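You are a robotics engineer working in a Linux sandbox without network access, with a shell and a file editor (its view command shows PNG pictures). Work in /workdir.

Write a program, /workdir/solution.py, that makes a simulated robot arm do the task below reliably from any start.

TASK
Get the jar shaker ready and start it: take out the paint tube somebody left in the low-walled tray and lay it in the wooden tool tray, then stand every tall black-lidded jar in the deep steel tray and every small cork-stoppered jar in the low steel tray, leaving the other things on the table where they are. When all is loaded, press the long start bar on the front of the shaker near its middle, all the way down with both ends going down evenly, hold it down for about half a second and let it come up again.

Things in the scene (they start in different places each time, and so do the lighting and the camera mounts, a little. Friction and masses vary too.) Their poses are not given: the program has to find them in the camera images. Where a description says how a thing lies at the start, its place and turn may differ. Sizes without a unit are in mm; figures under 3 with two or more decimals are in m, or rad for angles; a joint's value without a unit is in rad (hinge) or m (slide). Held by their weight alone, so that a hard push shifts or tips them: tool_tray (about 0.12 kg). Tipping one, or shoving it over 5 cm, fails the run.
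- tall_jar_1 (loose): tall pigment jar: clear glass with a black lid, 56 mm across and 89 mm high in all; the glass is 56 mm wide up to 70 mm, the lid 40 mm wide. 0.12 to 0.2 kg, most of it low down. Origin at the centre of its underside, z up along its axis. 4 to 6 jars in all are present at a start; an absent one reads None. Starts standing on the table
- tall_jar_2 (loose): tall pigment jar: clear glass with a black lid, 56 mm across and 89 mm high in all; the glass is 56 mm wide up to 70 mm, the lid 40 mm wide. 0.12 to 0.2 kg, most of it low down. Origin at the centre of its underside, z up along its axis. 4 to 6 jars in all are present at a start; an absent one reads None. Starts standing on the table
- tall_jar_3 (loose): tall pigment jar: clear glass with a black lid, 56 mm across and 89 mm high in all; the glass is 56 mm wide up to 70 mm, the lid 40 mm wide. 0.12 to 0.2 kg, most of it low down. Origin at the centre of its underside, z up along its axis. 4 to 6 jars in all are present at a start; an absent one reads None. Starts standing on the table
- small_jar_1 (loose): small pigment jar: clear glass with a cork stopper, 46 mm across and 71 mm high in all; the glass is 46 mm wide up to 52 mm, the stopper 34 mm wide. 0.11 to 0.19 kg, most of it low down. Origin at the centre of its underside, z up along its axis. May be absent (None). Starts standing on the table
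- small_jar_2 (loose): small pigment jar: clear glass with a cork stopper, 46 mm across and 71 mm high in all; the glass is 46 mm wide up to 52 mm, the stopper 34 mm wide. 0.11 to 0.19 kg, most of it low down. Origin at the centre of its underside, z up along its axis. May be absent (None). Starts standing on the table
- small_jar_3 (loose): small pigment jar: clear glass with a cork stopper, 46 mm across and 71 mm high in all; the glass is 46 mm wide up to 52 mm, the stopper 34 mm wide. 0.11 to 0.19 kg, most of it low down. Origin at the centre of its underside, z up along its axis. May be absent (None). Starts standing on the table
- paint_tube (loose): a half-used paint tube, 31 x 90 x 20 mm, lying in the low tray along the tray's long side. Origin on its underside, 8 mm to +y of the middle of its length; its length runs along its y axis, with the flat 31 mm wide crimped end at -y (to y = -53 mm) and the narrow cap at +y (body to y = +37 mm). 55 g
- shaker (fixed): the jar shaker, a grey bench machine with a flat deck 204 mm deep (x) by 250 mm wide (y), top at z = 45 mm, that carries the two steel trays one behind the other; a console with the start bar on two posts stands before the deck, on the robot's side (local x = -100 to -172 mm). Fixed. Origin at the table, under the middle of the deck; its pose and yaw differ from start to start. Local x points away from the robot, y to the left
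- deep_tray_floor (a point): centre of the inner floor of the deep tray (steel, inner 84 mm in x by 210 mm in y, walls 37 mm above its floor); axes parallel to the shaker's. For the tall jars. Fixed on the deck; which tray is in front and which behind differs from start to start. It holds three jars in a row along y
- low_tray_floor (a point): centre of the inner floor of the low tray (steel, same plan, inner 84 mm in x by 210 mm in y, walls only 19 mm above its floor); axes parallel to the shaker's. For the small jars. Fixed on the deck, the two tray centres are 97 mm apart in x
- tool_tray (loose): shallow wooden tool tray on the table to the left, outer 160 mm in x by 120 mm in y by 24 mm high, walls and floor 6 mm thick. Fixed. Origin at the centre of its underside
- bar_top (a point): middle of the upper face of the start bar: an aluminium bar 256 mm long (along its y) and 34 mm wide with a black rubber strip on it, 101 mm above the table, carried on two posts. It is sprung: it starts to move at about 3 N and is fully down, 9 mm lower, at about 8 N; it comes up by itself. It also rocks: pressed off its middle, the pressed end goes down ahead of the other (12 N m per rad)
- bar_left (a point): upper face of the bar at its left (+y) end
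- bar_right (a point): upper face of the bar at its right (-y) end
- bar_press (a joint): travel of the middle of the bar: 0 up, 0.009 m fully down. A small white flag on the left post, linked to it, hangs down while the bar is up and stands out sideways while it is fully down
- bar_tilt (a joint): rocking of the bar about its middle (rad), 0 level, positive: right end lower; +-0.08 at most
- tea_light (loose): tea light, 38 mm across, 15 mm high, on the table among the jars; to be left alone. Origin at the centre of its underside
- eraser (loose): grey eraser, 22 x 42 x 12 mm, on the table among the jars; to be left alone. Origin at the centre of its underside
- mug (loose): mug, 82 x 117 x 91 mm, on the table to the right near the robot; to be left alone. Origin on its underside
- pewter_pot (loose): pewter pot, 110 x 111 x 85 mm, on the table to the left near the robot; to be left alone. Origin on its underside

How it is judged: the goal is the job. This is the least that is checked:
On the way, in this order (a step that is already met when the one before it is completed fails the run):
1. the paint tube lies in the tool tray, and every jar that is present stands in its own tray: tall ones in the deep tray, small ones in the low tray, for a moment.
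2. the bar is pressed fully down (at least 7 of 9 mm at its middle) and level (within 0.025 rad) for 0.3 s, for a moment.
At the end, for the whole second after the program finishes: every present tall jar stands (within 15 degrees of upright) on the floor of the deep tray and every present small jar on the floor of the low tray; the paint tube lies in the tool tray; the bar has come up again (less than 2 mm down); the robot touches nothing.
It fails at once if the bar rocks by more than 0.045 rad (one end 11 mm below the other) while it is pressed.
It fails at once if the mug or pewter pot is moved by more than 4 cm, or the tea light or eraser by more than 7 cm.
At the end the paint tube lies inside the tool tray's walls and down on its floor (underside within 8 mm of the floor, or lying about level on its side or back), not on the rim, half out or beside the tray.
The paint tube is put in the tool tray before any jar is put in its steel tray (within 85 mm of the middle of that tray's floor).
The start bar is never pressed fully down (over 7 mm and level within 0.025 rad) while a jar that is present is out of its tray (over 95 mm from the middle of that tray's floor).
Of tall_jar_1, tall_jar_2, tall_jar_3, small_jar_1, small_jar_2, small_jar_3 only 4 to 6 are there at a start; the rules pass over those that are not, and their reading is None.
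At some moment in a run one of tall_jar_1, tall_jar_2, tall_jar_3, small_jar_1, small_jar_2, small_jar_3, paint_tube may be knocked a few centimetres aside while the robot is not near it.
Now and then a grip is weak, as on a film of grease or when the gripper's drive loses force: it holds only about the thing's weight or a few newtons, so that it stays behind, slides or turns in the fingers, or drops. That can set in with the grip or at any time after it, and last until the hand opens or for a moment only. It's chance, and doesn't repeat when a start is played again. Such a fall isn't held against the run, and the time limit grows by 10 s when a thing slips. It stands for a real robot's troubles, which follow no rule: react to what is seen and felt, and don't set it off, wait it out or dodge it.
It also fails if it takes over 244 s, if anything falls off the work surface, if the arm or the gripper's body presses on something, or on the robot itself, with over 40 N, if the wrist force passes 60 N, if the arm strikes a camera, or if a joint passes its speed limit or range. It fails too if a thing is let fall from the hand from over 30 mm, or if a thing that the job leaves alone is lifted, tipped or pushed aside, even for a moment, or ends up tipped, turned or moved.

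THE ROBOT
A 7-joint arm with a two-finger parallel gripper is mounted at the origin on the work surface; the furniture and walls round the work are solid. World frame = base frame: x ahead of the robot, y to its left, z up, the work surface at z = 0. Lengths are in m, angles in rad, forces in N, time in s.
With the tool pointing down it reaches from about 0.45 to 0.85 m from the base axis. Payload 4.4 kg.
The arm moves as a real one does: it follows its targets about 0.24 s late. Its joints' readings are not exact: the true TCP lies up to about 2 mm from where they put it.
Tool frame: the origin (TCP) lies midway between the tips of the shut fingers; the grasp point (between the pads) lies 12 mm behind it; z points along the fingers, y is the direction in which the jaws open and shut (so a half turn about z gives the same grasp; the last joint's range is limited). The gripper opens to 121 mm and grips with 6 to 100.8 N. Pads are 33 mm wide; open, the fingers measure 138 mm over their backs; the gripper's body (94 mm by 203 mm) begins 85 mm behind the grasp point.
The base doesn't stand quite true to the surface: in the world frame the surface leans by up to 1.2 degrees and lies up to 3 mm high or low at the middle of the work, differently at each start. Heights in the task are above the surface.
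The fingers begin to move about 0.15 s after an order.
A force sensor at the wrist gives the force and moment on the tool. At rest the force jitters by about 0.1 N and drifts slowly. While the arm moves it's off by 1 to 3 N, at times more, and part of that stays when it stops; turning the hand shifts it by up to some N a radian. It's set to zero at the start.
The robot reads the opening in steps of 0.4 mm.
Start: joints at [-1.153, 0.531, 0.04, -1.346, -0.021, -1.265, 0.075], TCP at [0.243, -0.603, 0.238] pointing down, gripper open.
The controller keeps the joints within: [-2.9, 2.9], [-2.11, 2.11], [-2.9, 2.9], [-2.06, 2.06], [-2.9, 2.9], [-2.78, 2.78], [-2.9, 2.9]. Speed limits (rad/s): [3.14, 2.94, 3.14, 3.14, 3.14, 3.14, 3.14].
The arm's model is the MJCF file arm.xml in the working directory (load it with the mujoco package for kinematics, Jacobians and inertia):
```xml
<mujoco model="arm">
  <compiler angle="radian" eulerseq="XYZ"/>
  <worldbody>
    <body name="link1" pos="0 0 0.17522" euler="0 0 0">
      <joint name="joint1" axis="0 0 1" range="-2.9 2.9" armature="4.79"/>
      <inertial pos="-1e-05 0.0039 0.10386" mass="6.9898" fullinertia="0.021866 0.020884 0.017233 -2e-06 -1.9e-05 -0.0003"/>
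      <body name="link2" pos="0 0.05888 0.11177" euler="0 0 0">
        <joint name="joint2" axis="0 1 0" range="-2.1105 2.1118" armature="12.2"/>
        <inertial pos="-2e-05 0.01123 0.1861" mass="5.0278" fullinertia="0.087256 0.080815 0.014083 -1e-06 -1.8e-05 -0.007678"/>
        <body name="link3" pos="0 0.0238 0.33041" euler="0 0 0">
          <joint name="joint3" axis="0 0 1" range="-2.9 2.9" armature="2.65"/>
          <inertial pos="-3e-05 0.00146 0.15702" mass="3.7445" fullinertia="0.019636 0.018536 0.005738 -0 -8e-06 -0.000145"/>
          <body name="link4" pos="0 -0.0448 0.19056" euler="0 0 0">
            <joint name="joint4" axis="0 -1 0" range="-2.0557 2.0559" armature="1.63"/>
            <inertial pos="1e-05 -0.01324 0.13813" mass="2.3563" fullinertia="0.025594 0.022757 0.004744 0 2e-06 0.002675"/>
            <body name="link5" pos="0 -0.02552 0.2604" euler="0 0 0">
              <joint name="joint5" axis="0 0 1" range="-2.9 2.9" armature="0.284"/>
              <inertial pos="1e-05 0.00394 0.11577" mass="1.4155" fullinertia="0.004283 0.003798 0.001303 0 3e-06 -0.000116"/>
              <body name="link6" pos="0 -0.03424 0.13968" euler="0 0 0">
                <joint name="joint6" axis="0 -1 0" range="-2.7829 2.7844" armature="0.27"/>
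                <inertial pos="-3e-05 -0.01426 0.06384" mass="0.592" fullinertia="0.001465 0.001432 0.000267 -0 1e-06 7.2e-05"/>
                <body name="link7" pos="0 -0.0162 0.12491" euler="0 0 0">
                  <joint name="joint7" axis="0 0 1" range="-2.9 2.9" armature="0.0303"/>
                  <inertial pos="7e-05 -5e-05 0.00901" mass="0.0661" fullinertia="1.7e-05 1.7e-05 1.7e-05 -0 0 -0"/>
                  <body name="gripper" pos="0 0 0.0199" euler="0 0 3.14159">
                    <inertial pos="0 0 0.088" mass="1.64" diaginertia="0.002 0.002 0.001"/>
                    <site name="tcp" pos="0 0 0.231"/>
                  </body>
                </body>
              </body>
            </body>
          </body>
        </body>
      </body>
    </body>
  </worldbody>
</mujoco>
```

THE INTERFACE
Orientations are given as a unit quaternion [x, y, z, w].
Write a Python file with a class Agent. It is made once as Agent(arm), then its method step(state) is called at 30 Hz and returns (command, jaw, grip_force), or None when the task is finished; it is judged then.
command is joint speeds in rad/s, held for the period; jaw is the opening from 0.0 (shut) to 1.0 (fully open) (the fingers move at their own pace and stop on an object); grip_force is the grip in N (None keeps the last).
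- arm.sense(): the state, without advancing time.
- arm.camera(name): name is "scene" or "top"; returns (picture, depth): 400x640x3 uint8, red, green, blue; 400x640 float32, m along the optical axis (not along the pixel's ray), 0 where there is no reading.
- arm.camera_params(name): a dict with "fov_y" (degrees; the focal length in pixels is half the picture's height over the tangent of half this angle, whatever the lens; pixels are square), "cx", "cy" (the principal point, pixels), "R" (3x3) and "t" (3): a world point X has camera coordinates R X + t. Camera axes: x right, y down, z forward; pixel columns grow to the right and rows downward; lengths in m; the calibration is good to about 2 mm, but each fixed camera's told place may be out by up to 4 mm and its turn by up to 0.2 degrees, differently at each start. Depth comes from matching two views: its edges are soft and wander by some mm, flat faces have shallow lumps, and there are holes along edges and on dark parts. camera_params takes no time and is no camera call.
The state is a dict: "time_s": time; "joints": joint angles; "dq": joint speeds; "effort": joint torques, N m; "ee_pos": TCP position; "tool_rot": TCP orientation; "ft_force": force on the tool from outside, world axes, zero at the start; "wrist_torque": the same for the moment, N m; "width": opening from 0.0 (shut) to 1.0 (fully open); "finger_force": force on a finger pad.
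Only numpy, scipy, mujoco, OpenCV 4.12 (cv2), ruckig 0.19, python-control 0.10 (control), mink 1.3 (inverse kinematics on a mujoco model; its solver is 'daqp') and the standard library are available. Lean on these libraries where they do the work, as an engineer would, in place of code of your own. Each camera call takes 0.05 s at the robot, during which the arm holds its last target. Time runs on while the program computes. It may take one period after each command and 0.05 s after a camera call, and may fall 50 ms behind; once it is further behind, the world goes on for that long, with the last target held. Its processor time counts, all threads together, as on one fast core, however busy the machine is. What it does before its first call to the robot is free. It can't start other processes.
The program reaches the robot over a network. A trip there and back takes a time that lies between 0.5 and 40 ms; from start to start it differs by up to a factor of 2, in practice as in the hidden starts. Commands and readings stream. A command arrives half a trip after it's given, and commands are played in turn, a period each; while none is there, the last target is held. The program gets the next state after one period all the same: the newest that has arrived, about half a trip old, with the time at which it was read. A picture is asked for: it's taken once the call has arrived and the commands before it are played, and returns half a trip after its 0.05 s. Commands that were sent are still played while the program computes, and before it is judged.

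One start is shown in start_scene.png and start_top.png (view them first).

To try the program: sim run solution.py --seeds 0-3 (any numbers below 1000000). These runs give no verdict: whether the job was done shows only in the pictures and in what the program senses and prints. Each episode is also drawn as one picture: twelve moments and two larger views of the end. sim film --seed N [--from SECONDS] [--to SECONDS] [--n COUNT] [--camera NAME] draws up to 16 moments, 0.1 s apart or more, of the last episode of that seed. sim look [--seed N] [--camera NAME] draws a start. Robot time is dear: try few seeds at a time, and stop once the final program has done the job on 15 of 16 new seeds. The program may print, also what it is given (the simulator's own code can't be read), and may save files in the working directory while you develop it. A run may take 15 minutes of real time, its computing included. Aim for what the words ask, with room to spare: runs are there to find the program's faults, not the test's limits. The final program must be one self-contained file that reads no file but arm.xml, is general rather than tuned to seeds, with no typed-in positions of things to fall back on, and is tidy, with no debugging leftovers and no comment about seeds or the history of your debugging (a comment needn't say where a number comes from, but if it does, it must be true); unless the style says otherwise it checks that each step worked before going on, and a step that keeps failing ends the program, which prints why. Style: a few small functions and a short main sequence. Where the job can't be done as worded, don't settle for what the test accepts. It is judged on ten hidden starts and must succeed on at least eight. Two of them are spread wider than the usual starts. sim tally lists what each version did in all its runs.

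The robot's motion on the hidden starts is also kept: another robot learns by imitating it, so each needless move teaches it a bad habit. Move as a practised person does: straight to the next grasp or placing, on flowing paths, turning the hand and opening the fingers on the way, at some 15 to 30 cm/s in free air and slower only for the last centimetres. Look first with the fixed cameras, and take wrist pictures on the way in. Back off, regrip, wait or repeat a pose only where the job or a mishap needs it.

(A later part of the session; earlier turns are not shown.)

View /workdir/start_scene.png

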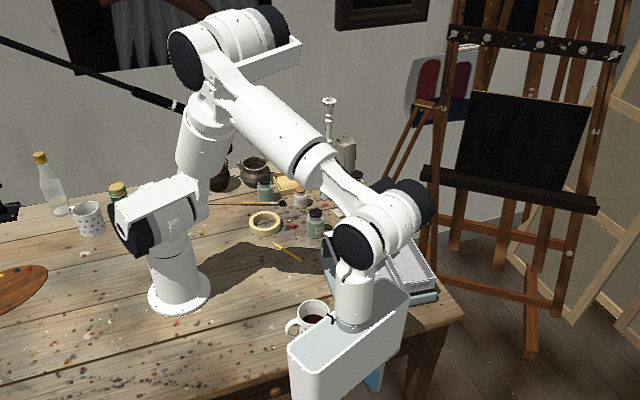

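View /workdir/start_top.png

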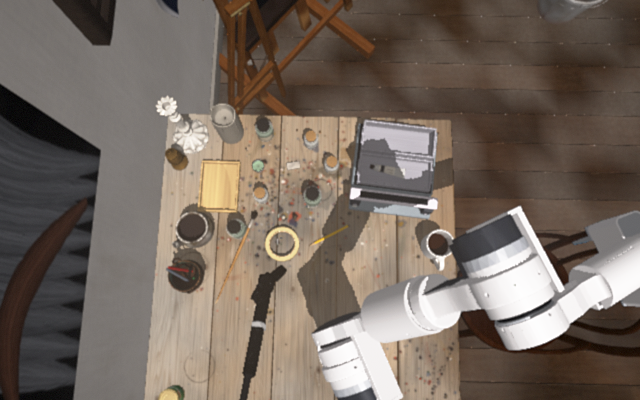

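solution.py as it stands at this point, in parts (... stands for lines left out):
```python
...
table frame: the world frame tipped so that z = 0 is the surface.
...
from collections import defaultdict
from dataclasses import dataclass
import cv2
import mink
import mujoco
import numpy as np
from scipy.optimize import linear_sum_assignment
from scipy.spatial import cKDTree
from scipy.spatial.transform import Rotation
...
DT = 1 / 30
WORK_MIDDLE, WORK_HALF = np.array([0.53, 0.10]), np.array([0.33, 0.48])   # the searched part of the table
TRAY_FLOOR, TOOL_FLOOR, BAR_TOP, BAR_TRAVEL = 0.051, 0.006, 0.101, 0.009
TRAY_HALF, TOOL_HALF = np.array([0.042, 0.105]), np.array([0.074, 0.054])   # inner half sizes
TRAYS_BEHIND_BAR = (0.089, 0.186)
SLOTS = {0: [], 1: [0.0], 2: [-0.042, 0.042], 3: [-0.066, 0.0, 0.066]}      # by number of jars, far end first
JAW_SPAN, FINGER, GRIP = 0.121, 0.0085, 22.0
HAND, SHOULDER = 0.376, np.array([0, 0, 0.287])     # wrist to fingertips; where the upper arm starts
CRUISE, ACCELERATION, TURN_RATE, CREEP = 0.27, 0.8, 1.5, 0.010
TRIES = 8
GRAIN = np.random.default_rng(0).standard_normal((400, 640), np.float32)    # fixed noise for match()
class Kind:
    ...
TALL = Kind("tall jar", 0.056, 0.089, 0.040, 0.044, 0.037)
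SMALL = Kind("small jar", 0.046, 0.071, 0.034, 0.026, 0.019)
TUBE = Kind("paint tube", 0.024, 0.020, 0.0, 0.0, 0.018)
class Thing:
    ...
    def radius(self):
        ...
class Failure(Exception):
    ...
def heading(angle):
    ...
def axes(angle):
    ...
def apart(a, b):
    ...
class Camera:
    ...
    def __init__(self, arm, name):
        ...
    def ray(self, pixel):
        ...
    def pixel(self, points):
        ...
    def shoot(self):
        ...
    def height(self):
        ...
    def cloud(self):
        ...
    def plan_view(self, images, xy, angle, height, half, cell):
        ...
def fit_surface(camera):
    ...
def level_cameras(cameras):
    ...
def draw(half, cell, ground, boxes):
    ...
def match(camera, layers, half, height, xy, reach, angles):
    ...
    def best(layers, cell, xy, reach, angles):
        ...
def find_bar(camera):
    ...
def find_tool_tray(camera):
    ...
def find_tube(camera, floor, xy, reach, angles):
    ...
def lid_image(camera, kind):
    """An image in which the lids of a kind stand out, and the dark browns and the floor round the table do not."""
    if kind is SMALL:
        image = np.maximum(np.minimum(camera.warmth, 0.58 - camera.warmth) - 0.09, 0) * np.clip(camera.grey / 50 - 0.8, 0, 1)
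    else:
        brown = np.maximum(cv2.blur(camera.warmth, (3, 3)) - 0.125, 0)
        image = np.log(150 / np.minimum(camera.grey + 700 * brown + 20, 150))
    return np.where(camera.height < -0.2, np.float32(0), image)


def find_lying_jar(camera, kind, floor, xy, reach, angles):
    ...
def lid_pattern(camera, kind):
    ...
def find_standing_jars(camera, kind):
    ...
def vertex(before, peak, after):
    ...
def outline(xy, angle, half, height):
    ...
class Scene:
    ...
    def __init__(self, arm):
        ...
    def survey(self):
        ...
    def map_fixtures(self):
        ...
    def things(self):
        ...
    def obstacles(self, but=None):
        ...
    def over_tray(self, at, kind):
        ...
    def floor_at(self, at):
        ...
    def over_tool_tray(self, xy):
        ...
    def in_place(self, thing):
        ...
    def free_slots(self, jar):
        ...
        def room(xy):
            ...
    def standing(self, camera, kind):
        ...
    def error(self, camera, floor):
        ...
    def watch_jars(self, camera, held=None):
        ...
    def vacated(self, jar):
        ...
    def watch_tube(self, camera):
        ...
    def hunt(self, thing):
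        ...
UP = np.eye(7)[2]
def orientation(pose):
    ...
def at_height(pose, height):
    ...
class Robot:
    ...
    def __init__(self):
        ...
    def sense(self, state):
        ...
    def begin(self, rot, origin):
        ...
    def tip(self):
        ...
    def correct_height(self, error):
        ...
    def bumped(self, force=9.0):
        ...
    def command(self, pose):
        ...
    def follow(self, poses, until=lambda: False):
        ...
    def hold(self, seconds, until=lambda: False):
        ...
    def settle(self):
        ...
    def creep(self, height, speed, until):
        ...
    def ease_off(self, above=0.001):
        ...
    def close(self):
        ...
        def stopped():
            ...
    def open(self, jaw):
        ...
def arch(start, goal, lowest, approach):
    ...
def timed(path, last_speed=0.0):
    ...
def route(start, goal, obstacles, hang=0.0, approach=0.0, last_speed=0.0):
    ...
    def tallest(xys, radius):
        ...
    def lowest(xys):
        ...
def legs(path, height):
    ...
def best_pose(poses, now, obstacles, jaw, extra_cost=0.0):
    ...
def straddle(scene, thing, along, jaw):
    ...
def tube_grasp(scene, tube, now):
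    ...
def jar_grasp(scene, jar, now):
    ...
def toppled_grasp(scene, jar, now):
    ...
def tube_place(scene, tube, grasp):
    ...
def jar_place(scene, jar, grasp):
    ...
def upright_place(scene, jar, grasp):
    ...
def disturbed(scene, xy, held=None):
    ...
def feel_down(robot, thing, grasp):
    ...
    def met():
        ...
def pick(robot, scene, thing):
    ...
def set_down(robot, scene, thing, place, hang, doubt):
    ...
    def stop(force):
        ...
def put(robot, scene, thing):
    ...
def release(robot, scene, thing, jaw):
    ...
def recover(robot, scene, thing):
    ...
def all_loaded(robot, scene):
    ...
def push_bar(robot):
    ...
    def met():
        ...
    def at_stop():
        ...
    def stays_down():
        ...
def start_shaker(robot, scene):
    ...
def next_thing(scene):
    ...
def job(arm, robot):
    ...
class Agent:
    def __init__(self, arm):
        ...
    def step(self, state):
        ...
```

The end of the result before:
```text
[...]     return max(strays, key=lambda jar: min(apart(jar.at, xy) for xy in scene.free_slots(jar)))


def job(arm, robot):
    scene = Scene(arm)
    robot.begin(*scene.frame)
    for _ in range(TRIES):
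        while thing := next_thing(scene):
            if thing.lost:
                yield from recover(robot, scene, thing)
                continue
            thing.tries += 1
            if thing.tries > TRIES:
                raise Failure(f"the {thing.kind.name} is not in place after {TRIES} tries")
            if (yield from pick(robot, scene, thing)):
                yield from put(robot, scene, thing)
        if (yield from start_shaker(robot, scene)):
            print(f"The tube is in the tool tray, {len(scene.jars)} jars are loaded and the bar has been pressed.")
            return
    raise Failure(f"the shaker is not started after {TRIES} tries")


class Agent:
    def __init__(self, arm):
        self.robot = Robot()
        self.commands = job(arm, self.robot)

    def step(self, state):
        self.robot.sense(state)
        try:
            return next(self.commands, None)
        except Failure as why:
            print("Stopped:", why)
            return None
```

```bash
cd /workdir && python - <<'E'
s=open('solution.py').read()
s=s.replace("""        image = np.maximum(np.minimum(camera.warmth, 0.58 - camera.warmth) - 0.09, 0) * np.clip(camera.grey / 50 - 0.8, 0, 1)
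""","""        tan = np.maximum(np.minimum(camera.warmth, 0.58 - camera.warmth) - 0.09, 0)
        image = tan * np.clip(camera.grey / 50 - 0.8, 0, 1)
""")
open('solution.py','w').write(s)
E
sim run solution.py --seeds 200-203
```

```text
seed 200: ran (64.71 s, 0.61 s of it while the program computed)
  peaks (forces smoothed over 0.04 s; joint_speed as a share of its limit): {'wrist_N': 21.51, 'joint_speed': 0.43}
  printed:
    A tall jar has moved.
    A tall jar has moved.
    The tube is in the tool tray, 6 jars are loaded and the bar has been pressed.
seed 201: ran (57.2 s, 0.64 s of it while the program computed)
  peaks (forces smoothed over 0.04 s; joint_speed as a share of its limit): {'wrist_N': 19.7, 'joint_speed': 0.37}
  printed:
    A small jar has moved.
    The tube is in the tool tray, 5 jars are loaded and the bar has been pressed.
seed 202: ran (56.88 s, 0.62 s of it while the program computed)
  peaks (forces smoothed over 0.04 s; joint_speed as a share of its limit): {'wrist_N': 25.56, 'joint_speed': 0.41}
  printed:
    A tall jar has moved.
    The tube is in the tool tray, 5 jars are loaded and the bar has been pressed.
seed 203: ran (3.11 s, 1.53 s of it while the program computed)
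  peaks (forces smoothed over 0.04 s; joint_speed as a share of its limit): {'wrist_N': 0.03, 'joint_speed': 0.0}
  printed:
    Stopped: cannot make out the paint tube
seed 200 drawn, picture: /workdir/pics/film_65_200.png
seed 201 drawn, picture: /workdir/pics/film_65_201.png
seed 202 drawn, picture: /workdir/pics/film_65_202.png
4 run
```

View /workdir/pics/film_65_200.png

```bash
cd /workdir && sim look --seed 203 --camera top; cat mg2.py; ls; cat harness.py
```

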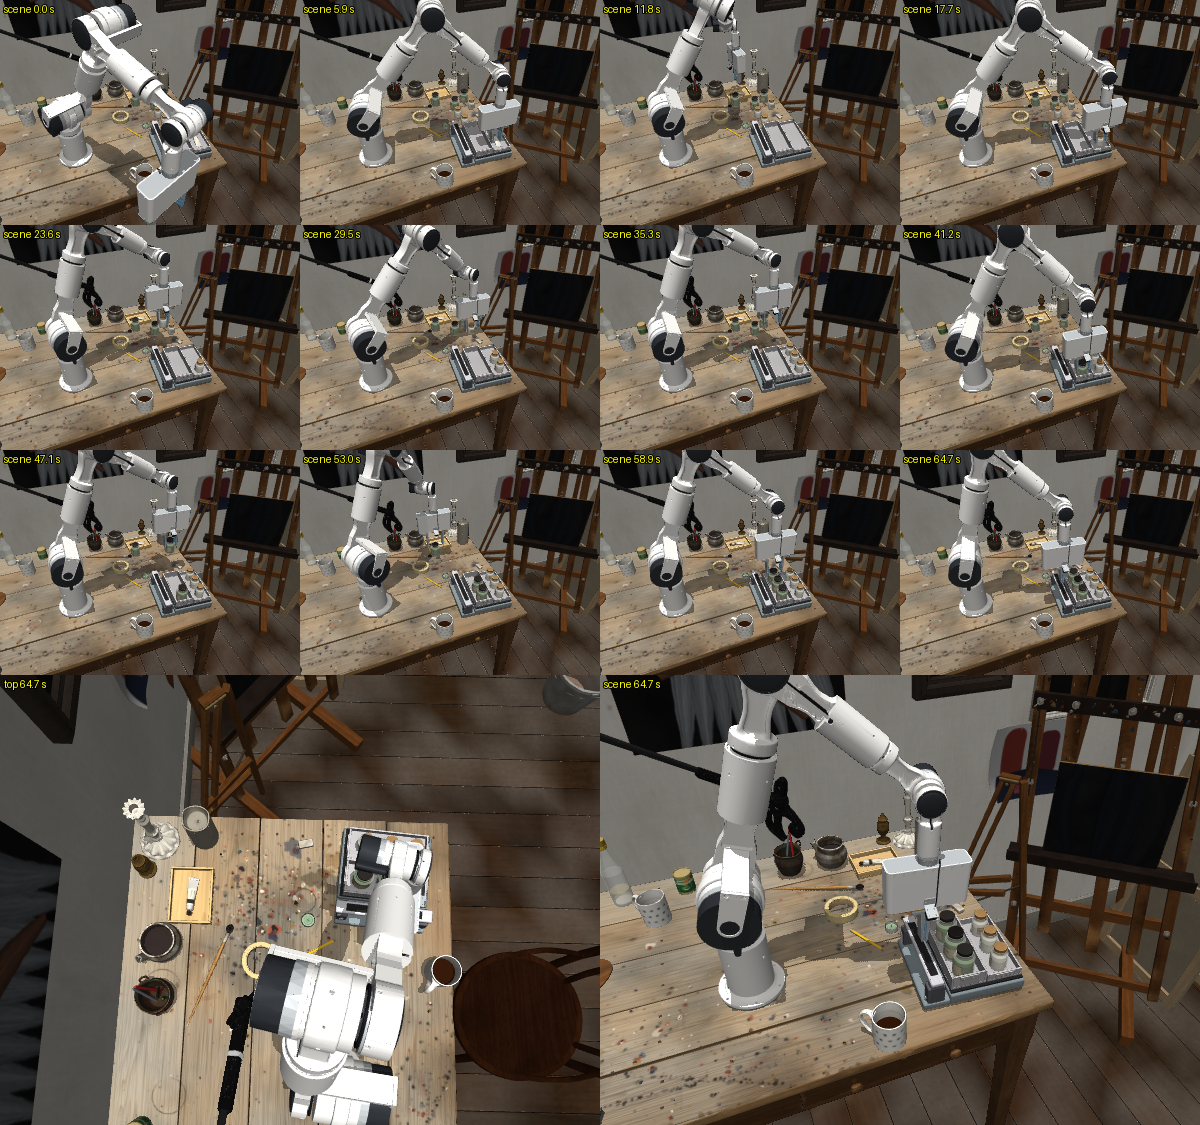

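```text
picture: /workdir/pics/look_1.png
from tp import *
from ld import load
for f in sorted(glob.glob('d2/*.pkl'))+sorted(glob.glob('data/*')):
    a=A(pickle.load(open(f,'rb')));sc=Scene(a);top=sc.top
    print(f[3:9],len(sc.jars),[[round(float(s),2) for s,p in sc.standing(top,K)] for K in(TALL,SMALL)],[round(float(np.sort(apart(sc.tall_fixtures,j.at))[2]),3) for j in sc.jars if np.sort(apart(sc.tall_fixtures,j.at))[2]<.05])
arm.xml
d2
data
dev.py
grab.py
harness.py
i1.py
i2.py
ident.pkl
ident.py
inject.py
k.py
ld.py
lying.py
mg.py
mg2.py
mg3.py
mk.sh
mkinj.sh
o1.txt
o2.txt
offline.py
pics
pl.py
runs
sh.py
solution.py
start_scene.png
start_top.png
tp.py
tune.py
v.py
v2.py
v3.py
v4.py
v5.py
v6.py
v7.py
z.py


import pickle, os, traceback, time, zlib
np.set_printoptions(precision=3, suppress=True, linewidth=200)
_Agent = Agent
class _Arm:
    def __init__(s, arm, ag): s.a=arm; s.ag=ag
    def camera(s, n):
        r=s.a.camera(n); pickle.dump(('pic',(s.ag.t,n,(r[0],(r[1]*1e4).astype('u2')))),s.ag.f if s.ag.f.tell()<5e7 else open(os.devnull,'wb')); s.ag.f.flush(); return r
    def camera_params(s, n): return s.a.camera_params(n)
_print=print
def print(*a): _print("%.1f"%_T[0],*a)
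_T=[0]
def _after(s, job):
    try: yield from job
    except Failure as e: print('STOPPED', e)
    print('FINISHED')
    if AUDIT:
        rb=s.robot; sc=s.scene()
        yield from rb.follow(route(rb.pose, rb.home, sc.obstacles())); yield from rb.settle()
        sc.top.shoot()
        for K in (TALL,SMALL): print('AUDIT',K.name,sum(j.kind is K for j in sc.jars),[(np.round(axes(sc.yaw)@(p[:2]-sc.tray[K])*1e3).tolist(),float(p[2])) for f,p in sc.standing(sc.top,K) if f>.66])
        f,xy,a=find_tube(sc.top,TOOL_FLOOR,sc.tool_tray,.05,np.arange(-3.14,3.14,.1)); print('AUDIT tube',f,axes(sc.tool_yaw)@(xy-sc.tool_tray),round(a-sc.tool_yaw,2),'side err',sc.error(sc.side,0),sc.error(sc.side,1))
AUDIT=True
_Scene=Scene
_S=[]
def Scene(arm): _S.append(_Scene(arm)); return _S[0]
class Agent(_Agent):
    def __init__(s, arm):
        s.t=0; P={n:arm.camera_params(n) for n in('top','scene')}
        name='runs/%06x.pk'%(zlib.crc32(np.array(P['top']['t']).tobytes())&0xffffff); _print('LOG',name)
        s.f=open(name,'wb'); pickle.dump(('P',P),s.f)
        super().__init__(_Arm(arm,s)); s.commands=_after(s,s.commands); s.scene=lambda:_S[0]
    def step(s, st):
        _T[0]=s.t=st['time_s']; t0=time.process_time()
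        try: r=super().step(st)
        except Exception: _print(traceback.format_exc()); r=None
        rb=s.robot
        if r is not None: pickle.dump(('log',dict(st,cmd=r[0],jaw=r[1],pose=rb.pose.copy(),tip=rb.tip,cpu=time.process_time()-t0)),s.f); s.f.flush()
        return r
```

View /workdir/pics/look_1.png

```bash
cd /workdir && cat grab.py tp.py ld.py; ls d2 data
```

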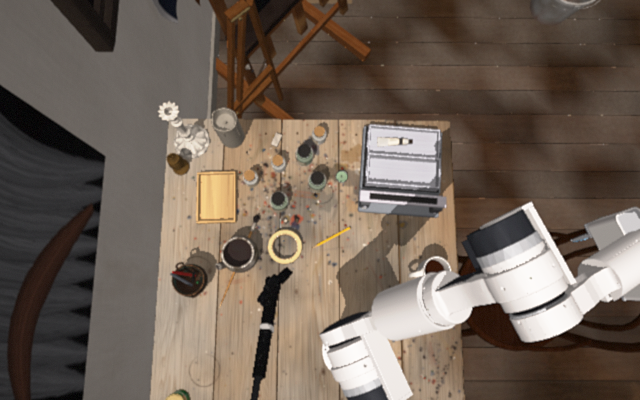

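```text
import numpy as np, pickle, zlib
class Agent:
    def __init__(s, arm): s.arm=arm
    def step(s, st):
        d={'st':st}
        for n in ('top','scene'):
            d[n]=[s.arm.camera(n)]; d[n+'_p']=s.arm.camera_params(n)
        pickle.dump(d,open('d2/%06x.pkl'%(zlib.crc32(np.array(d['top_p']['t']).tobytes())&0xffffff),'wb'))
from solution import *
import solution as S
import pickle,time,sys,glob
np.set_printoptions(precision=3,suppress=True,linewidth=200)
class A:
    def __init__(s,d):s.d=d;s.k=0
    def camera(s,n):return s.d[n][s.k]
    def camera_params(s,n):return s.d[n+'_p']
if __name__=='__main__':
 for k in range(12):
    a=A(pickle.load(open(f'data/g{k}.pkl','rb')));sc=Scene(a);top=sc.top
    print(k,'bar %.2f yaw %.3f tool %.2f'%(find_bar(top)[0],sc.yaw,find_tool_tray(top)[0]),[round(float(find_tube(top,TRAY_FLOOR,sc.tray[K],(.06,.025),sc.yaw+1.57+np.arange(-.6,.61,.1))[0]),2) for K in (SMALL,TALL)],'tabletube %.2f'%find_tube(top,.002,WORK_MIDDLE,.48,np.arange(-3.14,3.14,.12))[0],len(sc.jars),len(sc.fixtures),[[(round(float(s),2),float(p[2])) for s,p in find_standing_jars(top,K)] for K in(TALL,SMALL)], axes(sc.yaw)@(sc.tube.at[:2]-sc.tray[SMALL]))
 log,pics,P=pickle.load(open('runs/e4902e.pkl','rb'))
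 a=A({'top':[pics[0][2]],'scene':[pics[1][2]],'top_p':P['top'],'scene_p':P['scene']});sc=Scene(a);print([j.at for j in sc.jars])
 for t,n,p in pics[2:]:
    a.d['scene']=[p];sc.side.shoot();print(t,[[(round(float(s),2),p) for s,p in find_standing_jars(sc.side,K)] for K in(TALL,SMALL)])
    if t>5: sc.tube.at=np.array([.476,.411,.006]);sc.tube.lying=np.pi-.04
    t0=time.time();sc.watch_tube(sc.side);print(time.time()-t0)
import pickle
def load(n):
    f=open(n,'rb');o={'log':[],'pic':[],'P':[]}
    try:
        while 1:k,v=pickle.load(f);o[k].append(v)
    except Exception:pass
    return o['log'],[(t,n,(r[0],r[1].astype('f4')/1e4)) for t,n,r in o['pic']],o['P'][0]
d2:
15bcbc.pkl
167eaf.pkl
24fe03.pkl
294b86.pkl
441021.pkl
46c00c.pkl
4f8de5.pkl
510f6f.pkl
5769bb.pkl
615e0b.pkl
797763.pkl
8a6c99.pkl
8fa415.pkl
a124cc.pkl
aaa1c7.pkl
ab431d.pkl
ab7933.pkl
b415df.pkl
b4ed6c.pkl
bac3a5.pkl
bc8662.pkl
c3c78a.pkl
cb5403.pkl
e1127d.pkl
e11a56.pkl
e2d96a.pkl
ece769.pkl
f0e768.pkl
f5bef3.pkl
ff0cff.pkl

data:
g0.pkl
g1.pkl
g10.pkl
g11.pkl
g2.pkl
g3.pkl
g4.pkl
g5.pkl
g6.pkl
g7.pkl
g8.pkl
g9.pkl
```

```bash
cd /workdir && sim run grab.py --seeds 203 | tail -3; ls -t d2 | head -1; cat > mg4.py <<'E'
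from tp import *
for f in sorted(glob.glob('d2/*.pkl'))+sorted(glob.glob('data/*')):
    a=A(pickle.load(open(f,'rb')))
    sc=Scene.__new__(Scene)
    try: sc.__init__(a)
    except Failure as e: print(e)
    top=sc.top
    r=[[find_tube(top,TRAY_FLOOR,sc.tray[K],(.06,.025),sc.yaw+s*1.57+np.arange(-.6,.61,.1)) for s in (1,-1)] for K in (SMALL,TALL)]
    b=max(r[0],key=lambda x:x[0])
    print(f[3:9],len(sc.jars),'bar %.2f tool %.2f yaw %.2f tyaw %.2f'%(find_bar(top)[0],find_tool_tray(top)[0],sc.yaw,sc.tool_yaw),np.array([[x[0] for x in y] for y in r]).ravel(),axes(sc.yaw)@(b[1]-sc.tray[SMALL]),round(b[2]-sc.yaw,2),sc.bar,sc.tool_tray)
E
python mg4.py
```

View /workdir/start_top.png

```text
seed 203: ran (1.41 s)
  peaks (forces smoothed over 0.04 s; joint_speed as a share of its limit): {'wrist_N': 0.03, 'joint_speed': 0.0}
1 run
28c35a.pkl
15bcbc 5 bar 0.80 tool 0.77 yaw -0.13 tyaw 0.08 [0.681 0.384 0.327 0.383] [0.002 0.028] 1.64 [ 0.418 -0.103] [0.507 0.394]
167eaf 4 bar 0.73 tool 0.70 yaw -0.04 tyaw 0.04 [0.734 0.347 0.282 0.329] [0.001 0.02 ] 1.53 [ 0.439 -0.139] [0.51  0.325]
24fe03 6 bar 0.73 tool 0.79 yaw 0.04 tyaw 0.04 [0.778 0.366 0.367 0.375] [ 0.001 -0.024] 1.52 [ 0.416 -0.182] [0.417 0.443]
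cannot make out the paint tube
28c35a 6 bar 0.60 tool 0.82 yaw -0.07 tyaw 0.04 [0.321 0.731 0.248 0.332] [-0.002  0.025] -1.46 [ 0.436 -0.146] [0.453 0.422]
294b86 4 bar 0.72 tool 0.82 yaw 0.03 tyaw -0.05 [0.682 0.397 0.362 0.257] [ 0.001 -0.013] 1.56 [ 0.419 -0.176] [0.42  0.502]
441021 4 bar 0.60 tool 0.79 yaw -0.03 tyaw -0.03 [0.736 0.407 0.285 0.352] [-0.002  0.021] 1.51 [ 0.43  -0.148] [0.471 0.386]
46c00c 5 bar 0.80 tool 0.72 yaw 0.06 tyaw -0.06 [0.635 0.347 0.39  0.29 ] [-0.001 -0.027] 1.67 [ 0.434 -0.163] [0.424 0.436]
4f8de5 5 bar 0.75 tool 0.81 yaw 0.11 tyaw -0.02 [0.672 0.334 0.381 0.359] [0.002 0.028] 1.73 [ 0.415 -0.184] [0.381 0.406]
510f6f 4 bar 0.67 tool 0.82 yaw -0.09 tyaw 0.04 [0.641 0.394 0.392 0.382] [0.001 0.02 ] 1.71 [ 0.437 -0.164] [0.419 0.51 ]
5769bb 4 bar 0.74 tool 0.71 yaw 0.02 tyaw 0.03 [0.686 0.375 0.329 0.336] [0.001 0.   ] 1.65 [ 0.442 -0.164] [0.5   0.406]
615e0b 6 bar 0.72 tool 0.82 yaw 0.11 tyaw -0.04 [0.581 0.346 0.353 0.355] [ 0.009 -0.025] 1.51 [ 0.424 -0.185] [0.404 0.505]
797763 6 bar 0.76 tool 0.69 yaw -0.06 tyaw 0.02 [0.721 0.35  0.358 0.325] [0.    0.018] 1.72 [ 0.422 -0.133] [0.518 0.417]
8a6c99 5 bar 0.67 tool 0.72 yaw -0.10 tyaw -0.04 [0.62  0.355 0.335 0.338] [ 0.001 -0.018] 1.53 [ 0.443 -0.116] [0.497 0.38 ]
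8fa415 6 bar 0.77 tool 0.80 yaw -0.05 tyaw -0.01 [0.673 0.434 0.407 0.247] [0.002 0.012] 1.69 [ 0.426 -0.127] [0.476 0.393]
a124cc 6 bar 0.74 tool 0.74 yaw -0.01 tyaw -0.00 [0.607 0.506 0.373 0.38 ] [-0.004  0.029] 1.51 [ 0.438 -0.182] [0.483 0.391]
aaa1c7 5 bar 0.69 tool 0.85 yaw -0.10 tyaw 0.05 [0.722 0.363 0.313 0.325] [-0.     0.016] 1.53 [ 0.433 -0.122] [0.387 0.492]
ab431d 5 bar 0.75 tool 0.80 yaw -0.08 tyaw 0.05 [0.757 0.372 0.366 0.354] [0.002 0.012] 1.58 [ 0.436 -0.108] [0.394 0.457]
ab7933 4 bar 0.77 tool 0.74 yaw 0.12 tyaw 0.01 [0.672 0.34  0.317 0.367] [-0.002  0.028] 1.53 [ 0.417 -0.139] [0.477 0.407]
b415df 5 bar 0.76 tool 0.77 yaw 0.09 tyaw 0.06 [0.727 0.416 0.37  0.358] [-0.004 -0.002] 1.57 [ 0.432 -0.157] [0.438 0.414]
b4ed6c 5 bar 0.75 tool 0.71 yaw 0.07 tyaw -0.07 [0.704 0.33  0.305 0.313] [-0.001  0.029] 1.68 [ 0.441 -0.139] [0.453 0.428]
bac3a5 6 bar 0.76 tool 0.79 yaw 0.13 tyaw -0.00 [0.679 0.479 0.266 0.363] [-0.003 -0.024] 1.53 [ 0.416 -0.138] [0.423 0.393]
bc8662 4 bar 0.73 tool 0.63 yaw 0.10 tyaw 0.07 [0.699 0.389 0.3   0.347] [ 0.001 -0.004] 1.56 [ 0.423 -0.173] [0.481 0.413]
c3c78a 5 bar 0.75 tool 0.79 yaw -0.04 tyaw -0.00 [0.594 0.501 0.365 0.418] [-0.001 -0.029] 1.61 [ 0.435 -0.167] [0.506 0.402]
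cb5403 4 bar 0.81 tool 0.76 yaw -0.00 tyaw 0.01 [0.668 0.421 0.274 0.327] [ 0.003 -0.017] 1.59 [ 0.434 -0.109] [0.405 0.503]
e1127d 5 bar 0.75 tool 0.79 yaw -0.08 tyaw -0.07 [0.704 0.338 0.329 0.347] [-0.001  0.008] 1.62 [ 0.433 -0.163] [0.439 0.407]
e11a56 4 bar 0.79 tool 0.56 yaw 0.06 tyaw 0.08 [0.617 0.433 0.258 0.339] [-0.003  0.003] 1.62 [ 0.428 -0.185] [0.509 0.409]
e2d96a 5 bar 0.73 tool 0.79 yaw 0.04 tyaw -0.06 [0.651 0.381 0.341 0.305] [ 0.001 -0.009] 1.63 [ 0.436 -0.191] [0.385 0.47 ]
ece769 4 bar 0.79 tool 0.85 yaw -0.00 tyaw 0.03 [0.721 0.322 0.409 0.34 ] [ 0.    -0.026] 1.63 [ 0.433 -0.15 ] [0.397 0.499]
f0e768 6 bar 0.76 tool 0.60 yaw -0.09 tyaw 0.03 [0.709 0.351 0.35  0.377] [ 0.001 -0.016] 1.53 [ 0.435 -0.14 ] [0.506 0.309]
f5bef3 4 bar 0.63 tool 0.80 yaw -0.13 tyaw 0.05 [0.711 0.311 0.31  0.33 ] [-0.001  0.009] 1.67 [ 0.437 -0.131] [0.42 0.39]
ff0cff 4 bar 0.77 tool 0.84 yaw 0.02 tyaw 0.02 [0.798 0.333 0.349 0.339] [0.    0.027] 1.6 [ 0.428 -0.171] [0.416 0.47 ]
a/g0.p 4 bar 0.79 tool 0.76 yaw -0.14 tyaw -0.03 [0.607 0.385 0.365 0.334] [-0.003  0.022] 1.64 [ 0.435 -0.147] [0.485 0.411]
a/g1.p 6 bar 0.82 tool 0.80 yaw 0.13 tyaw -0.05 [0.7   0.445 0.366 0.364] [-0.   -0.01] 1.57 [ 0.426 -0.13 ] [0.401 0.48 ]
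a/g10. 5 bar 0.76 tool 0.76 yaw -0.10 tyaw -0.06 [0.771 0.363 0.368 0.4  ] [-0.003  0.006] 1.61 [ 0.442 -0.155] [0.511 0.368]
a/g11. 4 bar 0.79 tool 0.78 yaw -0.13 tyaw 0.05 [0.667 0.391 0.321 0.386] [0.004 0.009] 1.63 [ 0.411 -0.131] [0.399 0.436]
a/g2.p 4 bar 0.78 tool 0.71 yaw 0.02 tyaw 0.03 [0.761 0.381 0.344 0.317] [-0.002 -0.003] 1.62 [ 0.416 -0.175] [0.397 0.408]
a/g3.p 4 bar 0.78 tool 0.73 yaw -0.11 tyaw -0.02 [0.745 0.364 0.392 0.365] [-0.003 -0.004] 1.57 [ 0.425 -0.147] [0.396 0.422]
a/g4.p 4 bar 0.76 tool 0.74 yaw -0.12 tyaw -0.05 [0.693 0.386 0.368 0.316] [-0.002 -0.003] 1.65 [ 0.436 -0.132] [0.435 0.416]
a/g5.p 6 bar 0.73 tool 0.64 yaw -0.06 tyaw 0.03 [0.691 0.34  0.316 0.367] [-0.004 -0.004] 1.63 [ 0.435 -0.12 ] [0.45  0.403]
a/g6.p 6 bar 0.72 tool 0.75 yaw -0.03 tyaw 0.06 [0.617 0.438 0.411 0.354] [ 0.004 -0.03 ] 1.69 [ 0.43  -0.157] [0.401 0.454]
a/g7.p 5 bar 0.70 tool 0.79 yaw -0.07 tyaw 0.02 [0.726 0.317 0.311 0.327] [-0.002 -0.014] 1.58 [ 0.434 -0.112] [0.51  0.348]
a/g8.p 5 bar 0.70 tool 0.50 yaw 0.08 tyaw 0.02 [0.723 0.34  0.353 0.3  ] [-0.001 -0.018] 1.66 [ 0.421 -0.128] [0.453 0.406]
a/g9.p 4 bar 0.70 tool 0.76 yaw 0.08 tyaw -0.04 [0.737 0.336 0.326 0.317] [-0.003 -0.03 ] 1.71 [ 0.444 -0.174] [0.421 0.502]
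```

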